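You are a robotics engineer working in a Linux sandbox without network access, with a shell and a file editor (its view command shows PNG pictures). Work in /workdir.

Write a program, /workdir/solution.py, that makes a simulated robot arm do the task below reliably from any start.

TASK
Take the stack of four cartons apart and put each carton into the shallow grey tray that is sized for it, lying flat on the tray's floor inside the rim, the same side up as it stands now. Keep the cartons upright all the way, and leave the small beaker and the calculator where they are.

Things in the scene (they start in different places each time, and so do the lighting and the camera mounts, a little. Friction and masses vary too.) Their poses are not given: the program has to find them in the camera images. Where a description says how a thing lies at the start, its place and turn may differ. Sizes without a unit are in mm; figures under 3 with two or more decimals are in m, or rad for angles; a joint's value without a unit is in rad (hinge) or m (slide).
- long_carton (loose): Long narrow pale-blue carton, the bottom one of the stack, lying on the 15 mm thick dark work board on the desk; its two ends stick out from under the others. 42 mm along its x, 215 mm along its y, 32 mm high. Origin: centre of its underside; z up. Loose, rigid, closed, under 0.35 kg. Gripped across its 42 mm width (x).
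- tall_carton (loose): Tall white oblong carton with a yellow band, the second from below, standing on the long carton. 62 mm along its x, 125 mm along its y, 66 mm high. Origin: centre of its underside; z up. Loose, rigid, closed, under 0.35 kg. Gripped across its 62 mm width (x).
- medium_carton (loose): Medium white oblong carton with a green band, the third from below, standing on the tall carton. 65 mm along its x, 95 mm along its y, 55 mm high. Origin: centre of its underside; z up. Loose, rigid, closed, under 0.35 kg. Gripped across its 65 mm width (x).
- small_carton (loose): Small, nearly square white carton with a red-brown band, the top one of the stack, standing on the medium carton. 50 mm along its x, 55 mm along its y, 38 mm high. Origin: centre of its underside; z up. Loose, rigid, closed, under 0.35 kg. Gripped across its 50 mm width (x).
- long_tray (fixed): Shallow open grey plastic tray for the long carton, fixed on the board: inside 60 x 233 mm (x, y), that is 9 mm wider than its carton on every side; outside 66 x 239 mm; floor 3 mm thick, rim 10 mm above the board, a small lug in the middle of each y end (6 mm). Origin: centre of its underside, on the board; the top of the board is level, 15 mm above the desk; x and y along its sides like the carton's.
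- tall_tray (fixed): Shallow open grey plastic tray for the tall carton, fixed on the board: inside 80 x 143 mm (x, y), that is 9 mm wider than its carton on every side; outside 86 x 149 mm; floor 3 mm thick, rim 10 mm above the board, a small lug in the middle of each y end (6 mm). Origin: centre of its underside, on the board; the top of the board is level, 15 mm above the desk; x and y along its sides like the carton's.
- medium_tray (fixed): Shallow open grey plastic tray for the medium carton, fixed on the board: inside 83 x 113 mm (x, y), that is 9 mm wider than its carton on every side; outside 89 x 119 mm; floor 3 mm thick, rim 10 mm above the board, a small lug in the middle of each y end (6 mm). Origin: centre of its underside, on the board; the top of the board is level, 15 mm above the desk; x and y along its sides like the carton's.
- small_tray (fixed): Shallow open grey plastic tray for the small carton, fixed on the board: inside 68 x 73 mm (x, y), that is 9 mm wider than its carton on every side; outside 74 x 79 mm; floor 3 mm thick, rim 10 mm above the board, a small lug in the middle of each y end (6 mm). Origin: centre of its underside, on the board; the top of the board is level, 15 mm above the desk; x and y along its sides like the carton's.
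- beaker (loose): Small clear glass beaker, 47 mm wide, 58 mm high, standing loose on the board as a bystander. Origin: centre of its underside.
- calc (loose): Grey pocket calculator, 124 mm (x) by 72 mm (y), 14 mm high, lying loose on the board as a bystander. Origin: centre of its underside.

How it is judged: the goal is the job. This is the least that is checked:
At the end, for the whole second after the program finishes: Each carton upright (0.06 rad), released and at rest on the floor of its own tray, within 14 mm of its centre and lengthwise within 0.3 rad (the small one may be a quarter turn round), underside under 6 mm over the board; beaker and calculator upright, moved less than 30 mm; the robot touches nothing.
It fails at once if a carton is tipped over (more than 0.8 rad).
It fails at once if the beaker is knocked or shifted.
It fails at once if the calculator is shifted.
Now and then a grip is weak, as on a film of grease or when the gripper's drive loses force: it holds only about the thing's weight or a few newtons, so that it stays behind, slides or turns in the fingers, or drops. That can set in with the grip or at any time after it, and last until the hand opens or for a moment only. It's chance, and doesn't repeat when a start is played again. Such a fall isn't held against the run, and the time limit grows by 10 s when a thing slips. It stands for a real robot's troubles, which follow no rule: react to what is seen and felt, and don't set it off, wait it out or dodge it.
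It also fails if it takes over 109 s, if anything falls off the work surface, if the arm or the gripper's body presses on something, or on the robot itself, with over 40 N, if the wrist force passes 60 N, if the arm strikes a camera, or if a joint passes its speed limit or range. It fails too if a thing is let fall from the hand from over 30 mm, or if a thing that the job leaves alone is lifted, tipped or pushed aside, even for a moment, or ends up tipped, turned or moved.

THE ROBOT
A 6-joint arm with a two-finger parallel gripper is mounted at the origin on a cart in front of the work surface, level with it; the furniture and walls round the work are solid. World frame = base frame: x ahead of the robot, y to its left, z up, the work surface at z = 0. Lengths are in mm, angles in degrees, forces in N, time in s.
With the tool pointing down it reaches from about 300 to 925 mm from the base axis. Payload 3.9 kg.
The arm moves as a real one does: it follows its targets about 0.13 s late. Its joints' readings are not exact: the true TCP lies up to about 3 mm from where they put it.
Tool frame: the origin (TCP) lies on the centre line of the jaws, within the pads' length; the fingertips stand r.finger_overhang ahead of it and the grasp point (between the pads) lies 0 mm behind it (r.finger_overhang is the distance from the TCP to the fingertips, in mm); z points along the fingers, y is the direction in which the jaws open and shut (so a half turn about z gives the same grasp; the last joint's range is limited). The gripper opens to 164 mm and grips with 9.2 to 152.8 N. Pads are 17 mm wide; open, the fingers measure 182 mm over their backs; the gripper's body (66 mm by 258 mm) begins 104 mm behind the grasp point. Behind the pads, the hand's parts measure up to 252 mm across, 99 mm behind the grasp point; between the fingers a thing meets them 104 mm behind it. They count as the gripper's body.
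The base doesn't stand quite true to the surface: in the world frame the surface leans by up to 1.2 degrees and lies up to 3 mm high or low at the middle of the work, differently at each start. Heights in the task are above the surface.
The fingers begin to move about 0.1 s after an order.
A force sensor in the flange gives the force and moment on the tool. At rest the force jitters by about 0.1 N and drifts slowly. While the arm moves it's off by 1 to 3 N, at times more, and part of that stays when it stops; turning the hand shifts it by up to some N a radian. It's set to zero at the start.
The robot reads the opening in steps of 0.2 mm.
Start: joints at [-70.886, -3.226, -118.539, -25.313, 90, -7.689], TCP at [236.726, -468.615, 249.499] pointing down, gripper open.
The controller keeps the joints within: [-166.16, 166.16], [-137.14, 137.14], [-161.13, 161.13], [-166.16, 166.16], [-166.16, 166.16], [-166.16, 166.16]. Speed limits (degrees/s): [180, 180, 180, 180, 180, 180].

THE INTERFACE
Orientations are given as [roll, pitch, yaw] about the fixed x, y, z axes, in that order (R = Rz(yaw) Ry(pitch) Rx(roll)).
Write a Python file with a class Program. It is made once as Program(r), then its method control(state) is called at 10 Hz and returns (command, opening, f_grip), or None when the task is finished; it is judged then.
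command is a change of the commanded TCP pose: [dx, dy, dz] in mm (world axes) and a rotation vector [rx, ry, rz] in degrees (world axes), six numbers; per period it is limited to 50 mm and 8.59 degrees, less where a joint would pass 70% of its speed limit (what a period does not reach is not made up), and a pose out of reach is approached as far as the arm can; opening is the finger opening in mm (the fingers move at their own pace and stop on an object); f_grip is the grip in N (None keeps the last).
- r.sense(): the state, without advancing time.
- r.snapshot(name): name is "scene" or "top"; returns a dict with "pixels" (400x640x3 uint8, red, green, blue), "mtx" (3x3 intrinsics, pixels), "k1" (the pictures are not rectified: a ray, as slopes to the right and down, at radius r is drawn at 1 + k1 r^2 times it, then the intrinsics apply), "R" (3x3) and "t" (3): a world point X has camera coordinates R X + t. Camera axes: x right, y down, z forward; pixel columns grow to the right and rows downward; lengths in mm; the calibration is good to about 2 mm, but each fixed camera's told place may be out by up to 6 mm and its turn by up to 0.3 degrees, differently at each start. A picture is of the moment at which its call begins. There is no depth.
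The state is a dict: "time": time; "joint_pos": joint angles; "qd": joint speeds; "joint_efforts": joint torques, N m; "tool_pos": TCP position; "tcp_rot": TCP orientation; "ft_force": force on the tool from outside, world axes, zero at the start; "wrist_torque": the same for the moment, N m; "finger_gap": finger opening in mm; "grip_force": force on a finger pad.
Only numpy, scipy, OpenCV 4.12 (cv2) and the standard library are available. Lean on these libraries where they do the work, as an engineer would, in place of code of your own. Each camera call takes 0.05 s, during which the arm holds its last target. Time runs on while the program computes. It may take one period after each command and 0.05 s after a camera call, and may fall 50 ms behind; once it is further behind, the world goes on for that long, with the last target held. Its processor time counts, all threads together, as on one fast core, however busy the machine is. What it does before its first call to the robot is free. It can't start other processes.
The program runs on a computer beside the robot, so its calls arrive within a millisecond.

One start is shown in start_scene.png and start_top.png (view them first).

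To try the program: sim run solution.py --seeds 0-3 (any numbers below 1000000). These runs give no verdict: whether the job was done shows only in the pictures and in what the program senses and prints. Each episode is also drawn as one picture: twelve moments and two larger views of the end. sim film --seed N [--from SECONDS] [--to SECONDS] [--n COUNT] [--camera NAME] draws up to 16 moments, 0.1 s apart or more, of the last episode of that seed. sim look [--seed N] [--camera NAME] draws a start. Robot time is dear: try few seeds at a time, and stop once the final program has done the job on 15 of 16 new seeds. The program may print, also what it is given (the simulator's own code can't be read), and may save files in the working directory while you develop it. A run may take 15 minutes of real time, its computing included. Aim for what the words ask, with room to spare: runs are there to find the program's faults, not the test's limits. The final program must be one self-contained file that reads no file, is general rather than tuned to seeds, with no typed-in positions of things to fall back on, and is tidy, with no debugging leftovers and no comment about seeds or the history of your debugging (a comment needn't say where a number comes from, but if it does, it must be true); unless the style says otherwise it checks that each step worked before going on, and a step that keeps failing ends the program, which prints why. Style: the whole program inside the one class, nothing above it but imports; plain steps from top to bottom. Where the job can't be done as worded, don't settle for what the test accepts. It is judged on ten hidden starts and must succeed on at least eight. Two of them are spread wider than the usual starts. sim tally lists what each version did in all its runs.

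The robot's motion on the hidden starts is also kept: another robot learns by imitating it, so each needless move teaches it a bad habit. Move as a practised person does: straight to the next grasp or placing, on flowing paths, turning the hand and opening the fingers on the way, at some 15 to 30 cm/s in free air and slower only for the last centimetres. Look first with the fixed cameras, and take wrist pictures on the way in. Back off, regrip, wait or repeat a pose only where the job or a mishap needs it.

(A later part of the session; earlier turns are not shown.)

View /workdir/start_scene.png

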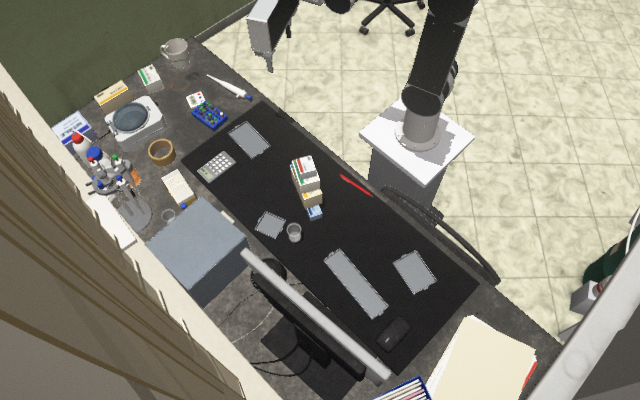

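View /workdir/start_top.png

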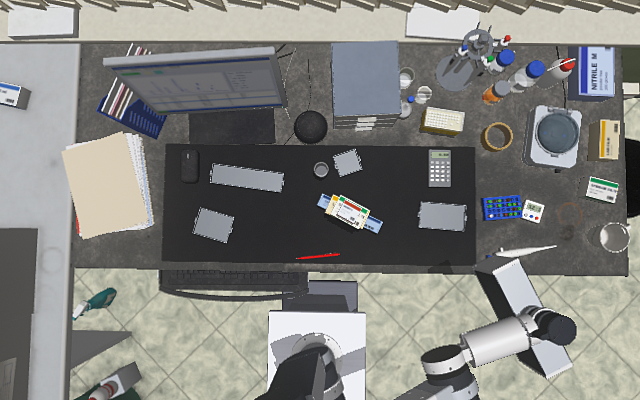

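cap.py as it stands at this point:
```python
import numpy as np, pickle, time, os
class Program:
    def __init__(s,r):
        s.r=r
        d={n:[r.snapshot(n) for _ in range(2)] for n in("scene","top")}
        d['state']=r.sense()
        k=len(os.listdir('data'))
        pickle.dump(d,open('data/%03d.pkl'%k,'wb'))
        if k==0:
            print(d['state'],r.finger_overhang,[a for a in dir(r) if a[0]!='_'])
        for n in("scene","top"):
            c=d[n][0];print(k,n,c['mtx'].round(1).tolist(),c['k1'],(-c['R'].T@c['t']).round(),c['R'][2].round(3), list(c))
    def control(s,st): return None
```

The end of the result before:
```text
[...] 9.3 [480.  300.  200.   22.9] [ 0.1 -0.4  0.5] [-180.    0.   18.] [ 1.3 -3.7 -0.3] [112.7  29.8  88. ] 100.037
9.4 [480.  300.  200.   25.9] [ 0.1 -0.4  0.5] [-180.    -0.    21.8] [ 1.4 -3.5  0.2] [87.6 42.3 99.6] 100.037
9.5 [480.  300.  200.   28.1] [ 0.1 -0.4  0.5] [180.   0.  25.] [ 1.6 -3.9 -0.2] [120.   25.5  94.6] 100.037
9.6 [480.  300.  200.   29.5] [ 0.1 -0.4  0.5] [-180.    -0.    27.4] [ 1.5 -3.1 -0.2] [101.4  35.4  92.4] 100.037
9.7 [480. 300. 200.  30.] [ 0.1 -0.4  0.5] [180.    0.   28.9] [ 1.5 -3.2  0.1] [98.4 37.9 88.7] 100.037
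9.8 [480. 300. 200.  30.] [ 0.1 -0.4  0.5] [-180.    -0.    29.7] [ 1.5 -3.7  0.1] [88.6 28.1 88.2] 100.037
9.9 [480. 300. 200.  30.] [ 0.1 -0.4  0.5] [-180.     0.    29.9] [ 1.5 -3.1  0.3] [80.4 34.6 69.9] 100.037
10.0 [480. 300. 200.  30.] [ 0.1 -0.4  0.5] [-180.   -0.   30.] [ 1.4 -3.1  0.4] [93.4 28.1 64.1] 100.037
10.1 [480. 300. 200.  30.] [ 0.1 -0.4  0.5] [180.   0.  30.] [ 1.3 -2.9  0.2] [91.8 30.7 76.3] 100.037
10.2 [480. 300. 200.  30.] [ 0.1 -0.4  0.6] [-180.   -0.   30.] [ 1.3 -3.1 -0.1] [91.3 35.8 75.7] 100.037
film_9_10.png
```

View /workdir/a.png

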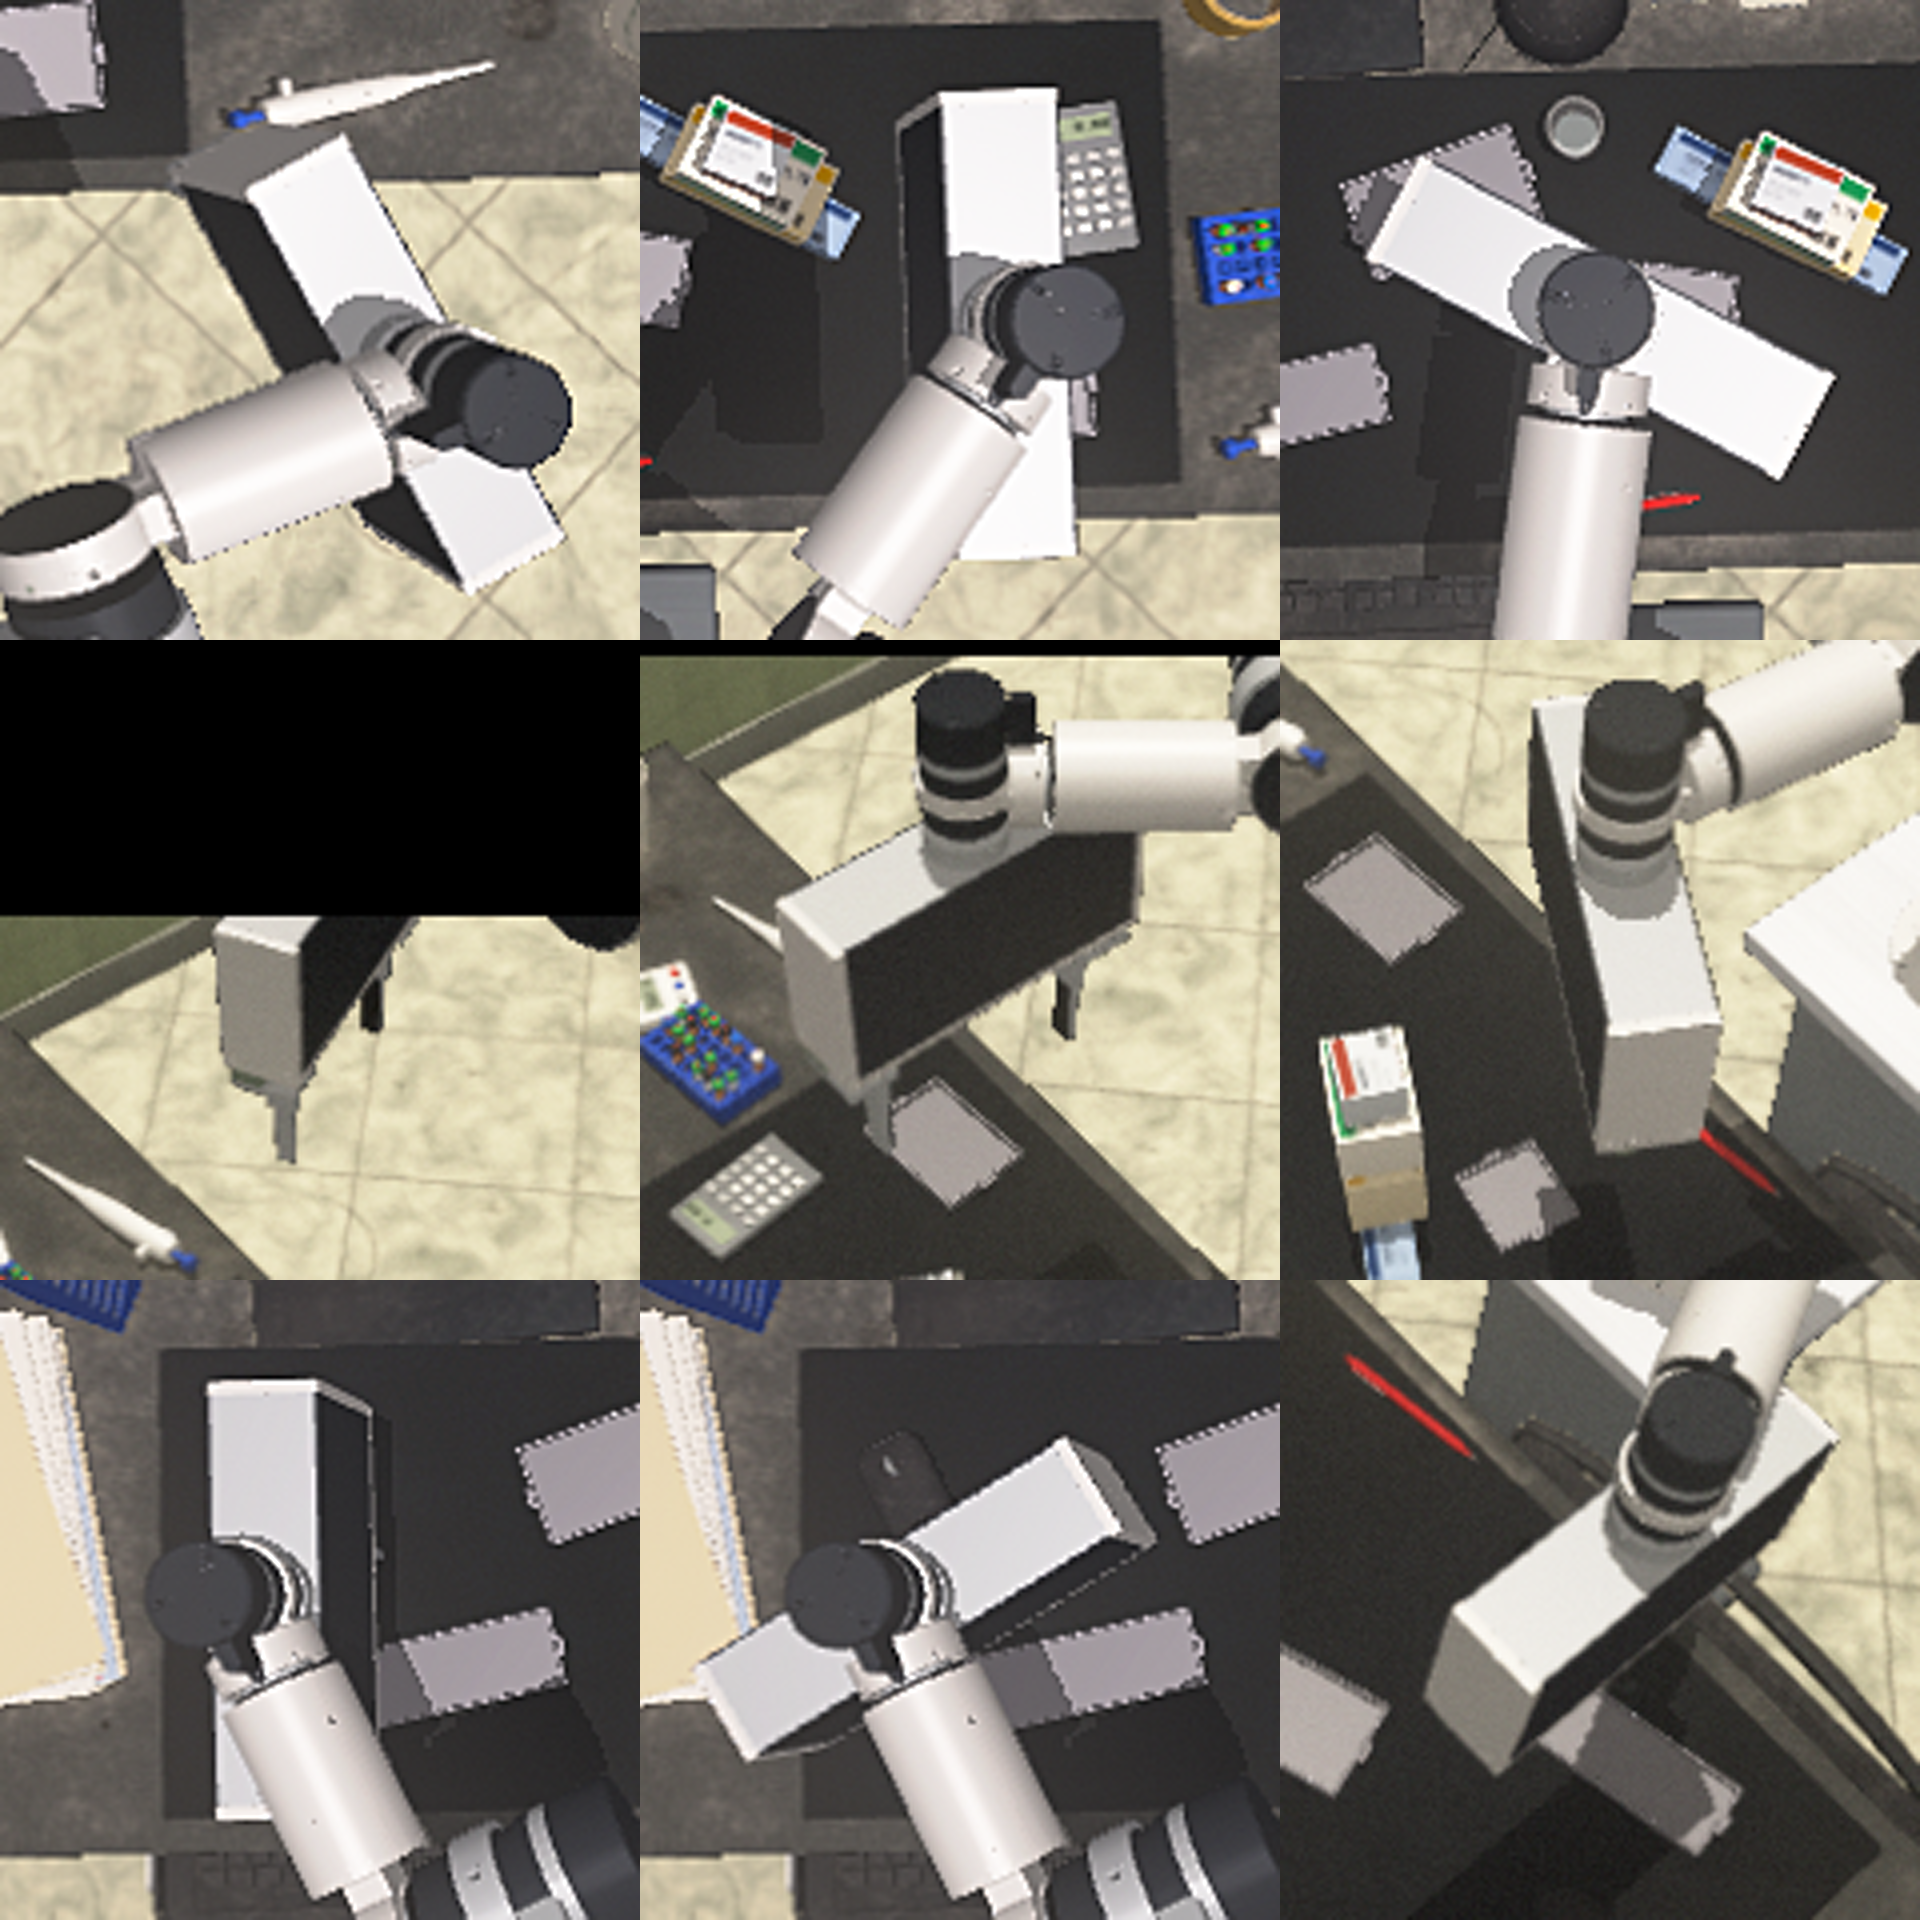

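```bash
cd /workdir; cat > m.py <<'E'
import pickle,cv2,numpy as np,glob
from scipy.optimize import least_squares
from scipy.spatial.transform import Rotation as Ro
np.set_printoptions(precision=1,suppress=True,linewidth=200)
def pr(c,X):
    X=X@c['R'].T+c['t'];u=X[...,:2]/X[...,2:];u=u*(1+c['k1']*(u*u).sum(-1,keepdims=True));return u*c['mtx'][0,0]+c['mtx'][:2,2]
P,L=pickle.load(open(glob.glob('hd/*')[0],'rb'))
rows=[]
for n,st,c in P[2:8]:
    R=Ro.from_euler('xyz',st['tcp_rot'],degrees=True).as_matrix()
    im=cv2.resize(c['pixels'][...,::-1],None,fx=4,fy=4,interpolation=cv2.INTER_CUBIC).copy()
    for h,col in((104,(0,255,0)),(230,(0,0,255))):
        q=pr(c,st['tool_pos']+np.array([[33,129,-h],[-33,129,-h],[-33,-129,-h],[33,-129,-h]])@R.T)
        cv2.polylines(im,[((q+.5)*4).astype(np.int32)],True,col,1)
    x,y=(q.mean(0)*4).astype(int)+320;im=np.pad(im,((320,320),(320,320),(0,0)))
    rows.append(im[y-300:y+320,x-310:x+310])
cv2.imwrite('a.png',np.vstack([np.hstack(rows[0::2]),np.hstack(rows[1::2])]))
d=pickle.load(open('data/000.pkl','rb'))
cv2.imwrite('b.png',np.vstack([cv2.resize(d[n][0]['pixels'][y:y+200,80:440,::-1],None,fx=4,fy=4,interpolation=cv2.INTER_CUBIC) for n,y in(('top',0),('scene',190))]))
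E
python3 m.py
```

View /workdir/a.png

View /workdir/b.png

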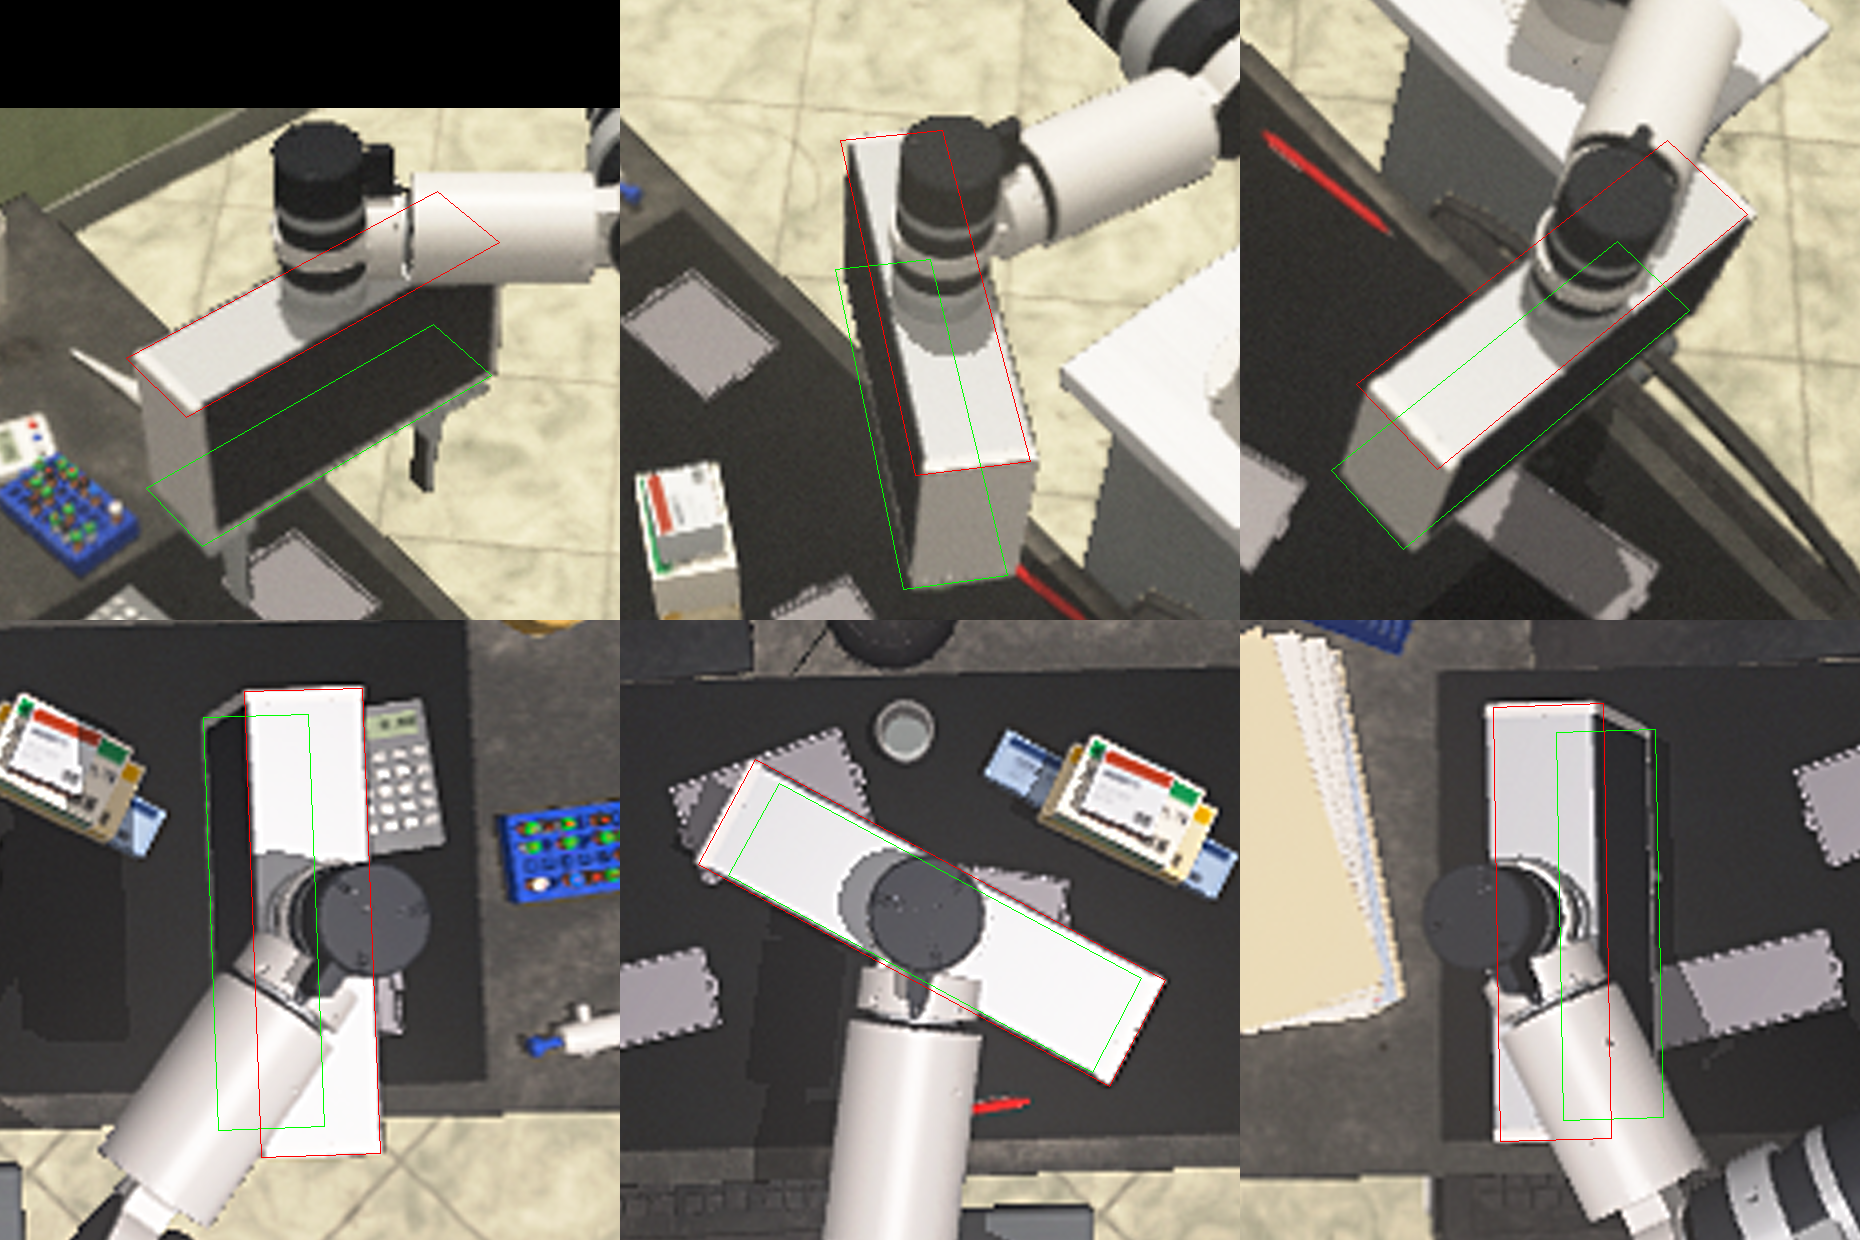

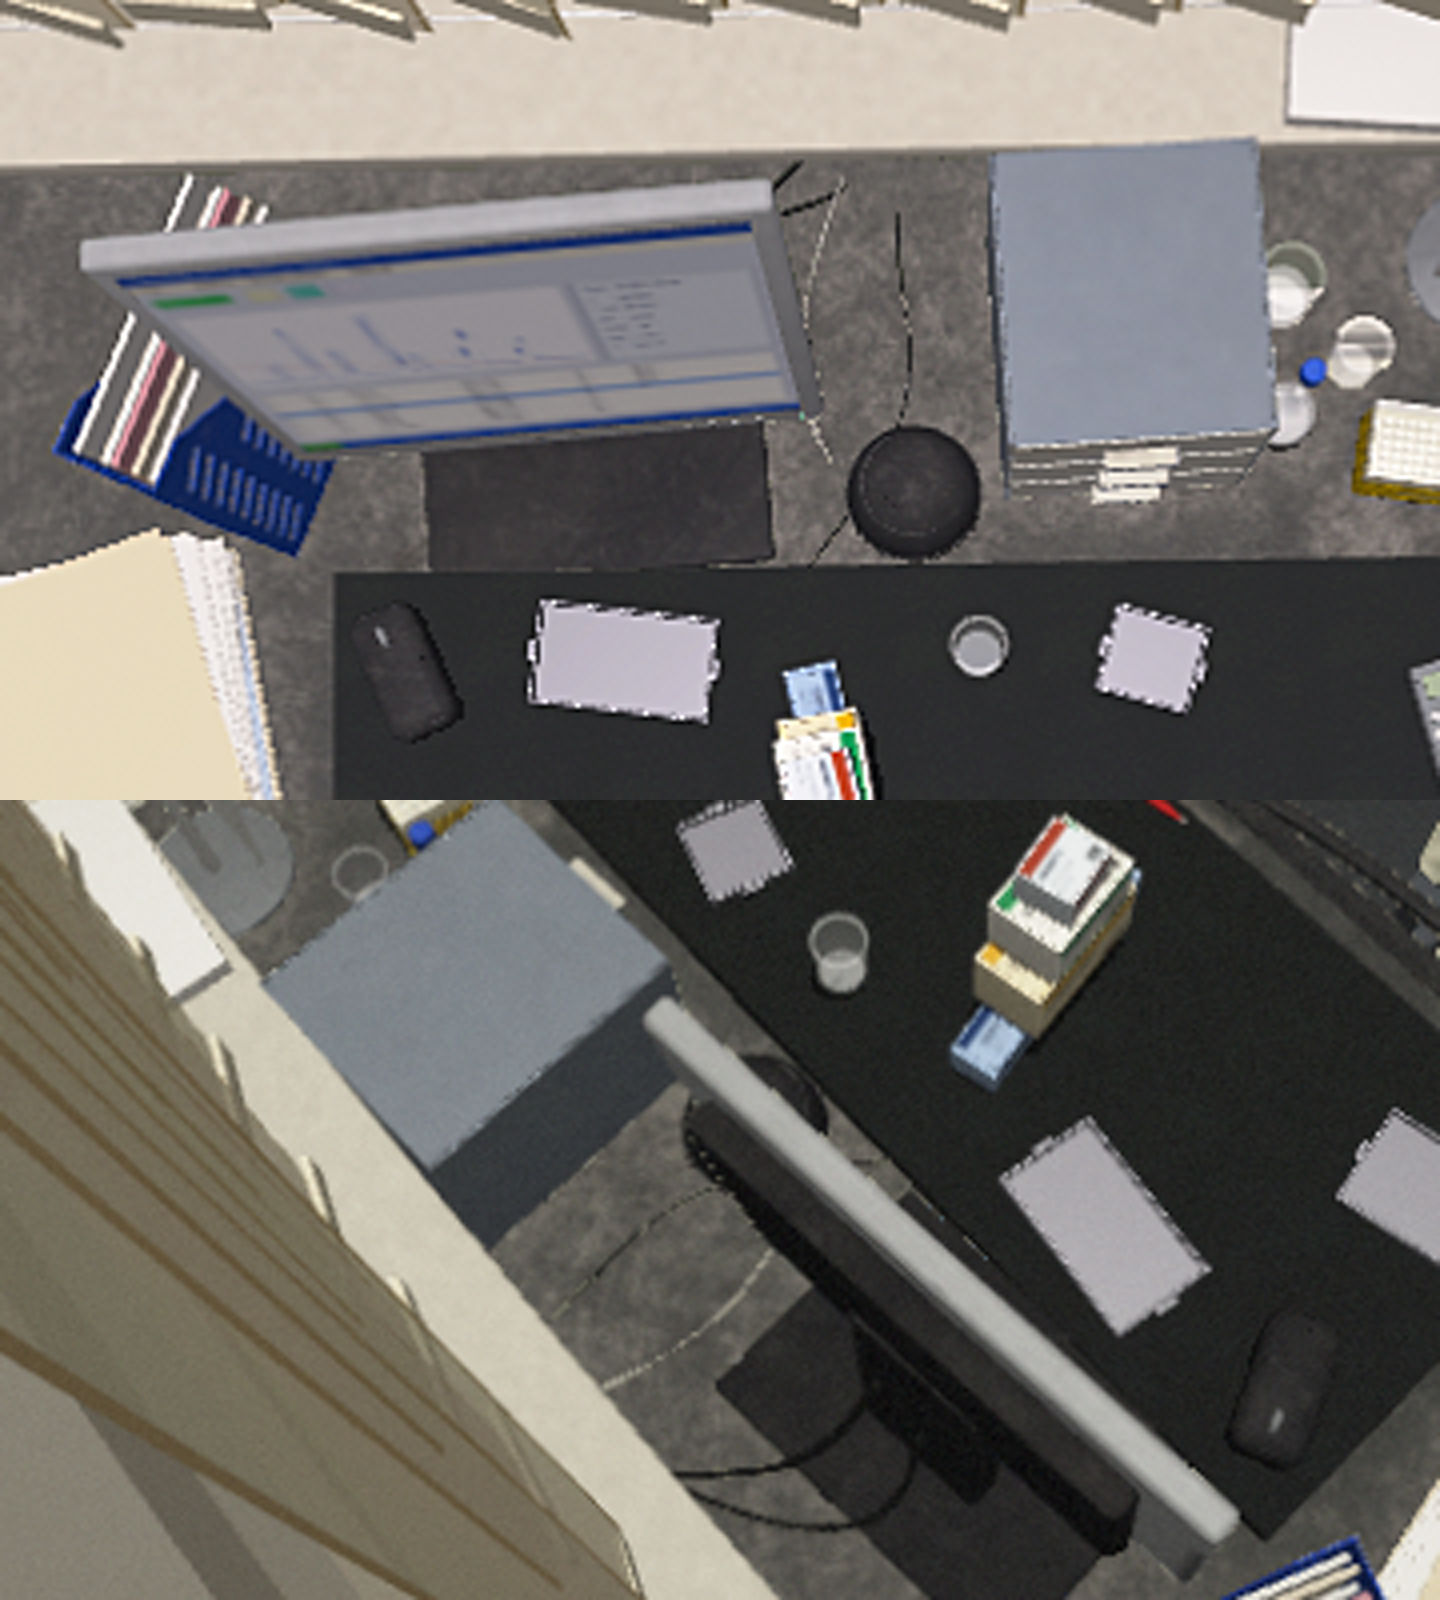

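```bash
cd /workdir; cat > m2.py <<'E'
import pickle,cv2,numpy as np,glob
from scipy.optimize import least_squares
np.set_printoptions(precision=1,suppress=True,linewidth=200)
def pr(c,X):
    X=X@c['R'].T+c['t'];u=X[...,:2]/X[...,2:];u=u*(1+c['k1']*(u*u).sum(-1,keepdims=True));return u*c['mtx'][0,0]+c['mtx'][:2,2]
d=pickle.load(open('data/000.pkl','rb'));T=d['top'][0];S=d['scene'][0]
tp=lambda x,y:np.array([x/4+80-.5,y/4-.5]); sp=lambda x,y:np.array([x/4+80-.5,(y-800)/4+190-.5])
for n,a,b in(('mon top R',(772,207),(668,996)),('mon top L',(82,268),(1240,1520)),('drawer front L',(1008,445),(670,960)),('drawer back L',(992,155),(432,1170)),('board',(335,573),(1265,1540))):
    r=least_squares(lambda X:np.r_[pr(T,X)-tp(*a),pr(S,X)-sp(*b)],[600,0,0]);print(n,r.x,r.fun)
for z in(80,120,160):
  for a in((305,455),(815,412)): print(z,least_squares(lambda X:pr(T,np.r_[X,z])-tp(*a),[600,0]).x)
for a in((915,557),(1130,502),(297,555),(280,800)):print(least_squares(lambda X:pr(T,np.r_[X,30])-tp(*a),[600,0]).x)
E
python3 m2.py
```

```text
mon top R [821.4  93.7 466.9] [-0.4  0.4 -0.6 -0.1]
mon top L [794.1 497.4 465. ] [-0.3  0.3 -0.3 -0. ]
drawer front L [754.6 -49.6 184.7] [-0.  0. -0. -0.]
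drawer back L [973.7 -39.9 184. ] [-0.3  0.4 -0.5 -0.1]
board [701.3 511.6   8.3] [ 0.1 -0.1  0.1  0. ]
80 [783.1 511.1]
80 [811.3 101.3]
120 [772.5 495.8]
120 [799.9  98. ]
160 [762.  480.5]
160 [788.5  94.6]
[702.9  24.1]
[ 746.2 -153.6]
[712.4 535.8]
[509.3 547.6]
```

```bash
cd /workdir; sim run cap.py --seeds 20-39 | grep -c ran; cat > m3.py <<'E'
import pickle,cv2,numpy as np,glob
np.set_printoptions(precision=1,suppress=True,linewidth=200)
def pr(c,X):
    X=X@c['R'].T+c['t'];u=X[...,:2]/X[...,2:];u=u*(1+c['k1']*(u*u).sum(-1,keepdims=True));return u*c['mtx'][0,0]+c['mtx'][:2,2]
def ortho(c,z,s=2):
    x,y=np.meshgrid(np.arange(850,280,-s),np.arange(580,-580,-s),indexing='ij')
    p=pr(c,np.stack([x,y,x*0+z],-1).astype(float)).astype(np.float32)
    return cv2.remap(c['pixels'][...,::-1].copy(),p,None,cv2.INTER_LINEAR)
O=[]
for k,f in enumerate(sorted(glob.glob('data/*'))):
    c=pickle.load(open(f,'rb'))['top'][0];o=ortho(c,22,2.5)
    g=(o.max(2)>90).astype(np.uint8);g[:56]=0
    to=lambda x,y:(int((580-y)/2.5),int((850-x)/2.5))
    cv2.polylines(o,[np.array([to(850,-48),to(754,-50),to(748,-245),to(850,-245)]),np.array([to(800,98),to(772,496)])],False,(0,255,255),1)
    for ct in cv2.findContours(g,cv2.RETR_LIST,cv2.CHAIN_APPROX_NONE)[0]:
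        (u,v),(w,h),a=cv2.minAreaRect(ct)
        if 600<cv2.contourArea(ct)<3000 and cv2.contourArea(ct)>.8*w*h and 20<u<440 and v<210:
            if w<h:a+=90
            if max(w,h)<36: a=(a+45)%90-45
            cv2.polylines(o,[cv2.boxPoints(((u,v),(66/2.5,258/2.5),a)).astype(np.int32)],True,(0,0,255),1)
    cv2.putText(o,str(k),(5,15),0,.5,(0,255,0));O.append(o)
cv2.imwrite('a.png',np.vstack([np.hstack(O[i:i+4]) for i in range(0,28,4)]))
E
python3 m3.py
```

View /workdir/a.png

```text
20
```

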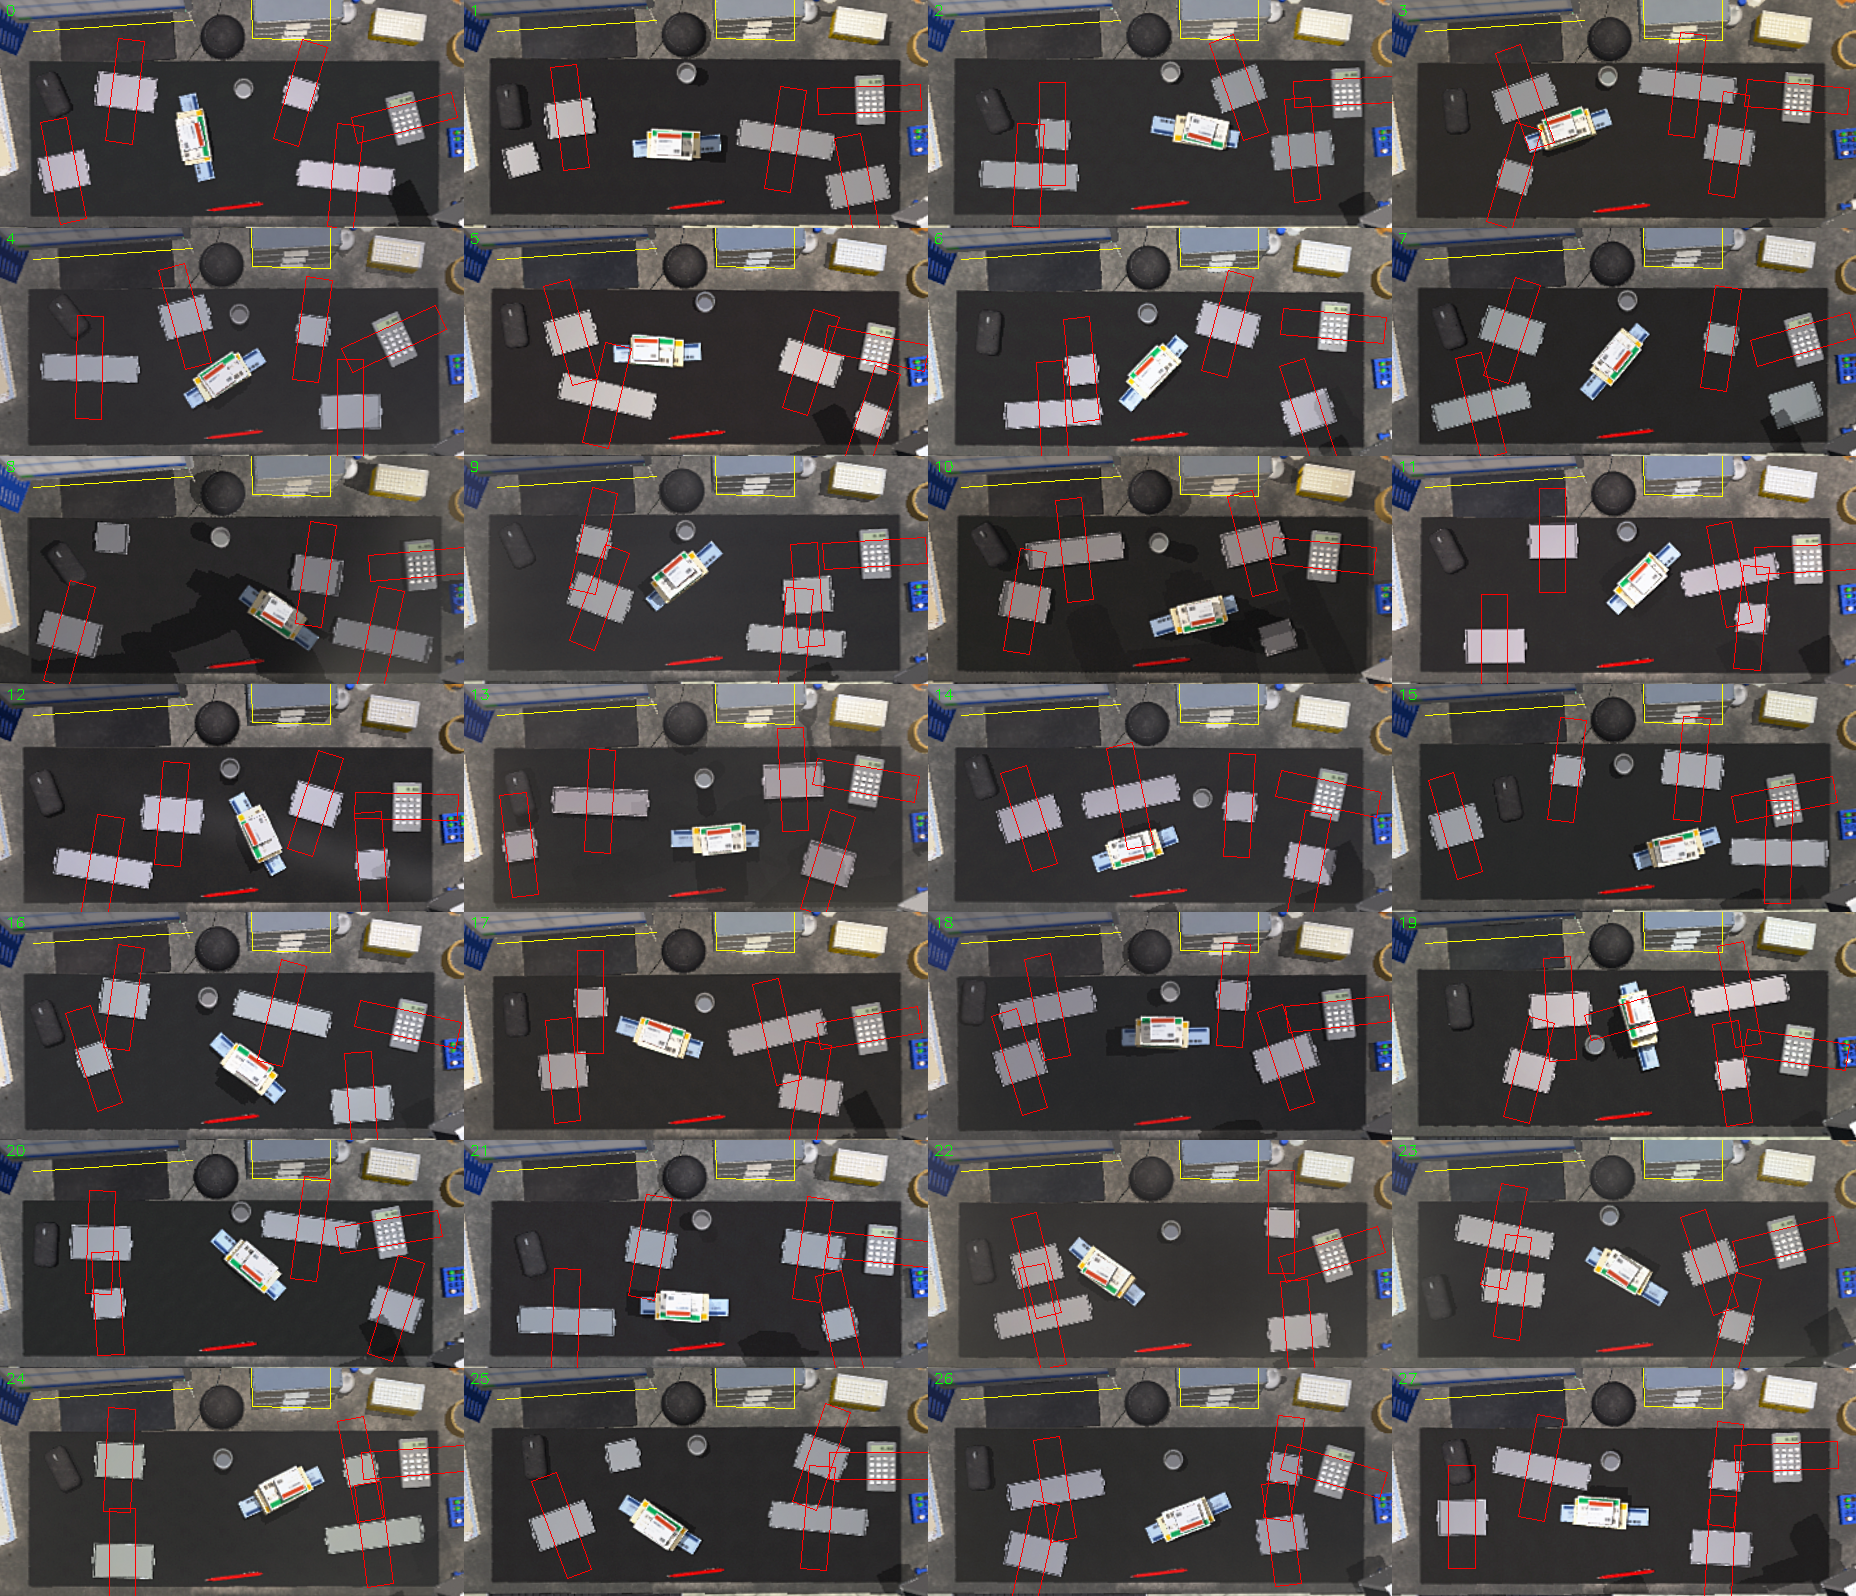

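```bash
cd /workdir; cat > cap3.py <<'E'
import numpy as np
np.set_printoptions(precision=1,suppress=True,linewidth=200)
class Program:
    def __init__(s,r):
        s.r=r; s.g=s.run()
        st=r.sense(); s.c=np.r_[st['tool_pos'],st['tcp_rot'][2]]
    def go(s,g):
        a=s.c.copy(); g=np.array(g,float); n=int(max(np.linalg.norm(g[:3]-a[:3])/20,abs(g[3]-a[3])/5))+3
        for i in range(1,n+1):
            t=i/n; p=a+(g-a)*(3*t*t-2*t**3); d=p-s.c; s.c=p
            yield (np.r_[d[:3],0,0,d[3]],40,20)
        for i in range(3): yield (np.zeros(6),40,20)
    def probe(s,d,n):
        f0=s.st['ft_force'];d=np.array(d,float)
        for i in range(n):
            if np.linalg.norm(s.st['ft_force']-f0)>4:
                print('contact',s.st['tool_pos'],s.c,s.st['ft_force']-f0,s.st['wrist_torque'])
                for k in range(3):
                    s.c[:3]-=2*d; yield (np.r_[-2*d,0,0,0],40,20); print(s.st['ft_force']-f0)
                return
            s.c[:3]+=d; yield (np.r_[d,0,0,0],40,20)
        print('none',s.st['tool_pos'])
    def run(s):
        yield from s.go([660,-170,250,-90])
        yield from s.go([660,-170,100,-90])
        yield from s.probe([0,0,-1.5],38)
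        yield from s.go([590,-170,100,-90])
        yield from s.go([590,-170,42,-90])
        yield from s.probe([1.5,0,0],40)
        yield from s.go([600,-170,280,-90])
        yield from s.go([620,300,280,-90])
        yield from s.go([630,300,42,-90])
        yield from s.probe([1.5,0,0],36)
    def control(s,st):
        s.st=st; return next(s.g,None)
E
sim run cap3.py --seeds 2-2
```

```text
seed 2: ran (19.3 s)
  peaks (forces smoothed over 0.04 s; joint_speed as a share of its limit): {'wrist_N': 26.69, 'joint_speed': 0.24}
  printed:
    contact [ 660.9 -170.6   82.1] [ 660. -170.   79.  -90.] [-2.3 -0.   6.6] [ 0.  -0.5  0. ]
    [-2.2  0.1  7.1]
    [ 0.5 -0.7  3. ]
    [-0.7  0.2 -1.4]
    contact [ 615.7 -170.6   41.9] [ 618.5 -170.    42.   -90. ] [-20.   -0.2   5.8] [0.1 2.2 0.6]
    [-15.9  -1.1   0.2]
    [-0.3 -0.3 -0.5]
    [0.2 0.1 0.4]
    contact [648.7 299.7  42.2] [651. 300.  42. -90.] [-20.7  -3.4   6.9] [-0.3  2.1  0.2]
    [-20.5  -1.6   4.4]
    [-0.7  0.8 -0.5]
    [ 0.2 -0.  -0.4]
seed 2 drawn, picture: /workdir/pics/film_30_2.png
1 run
```

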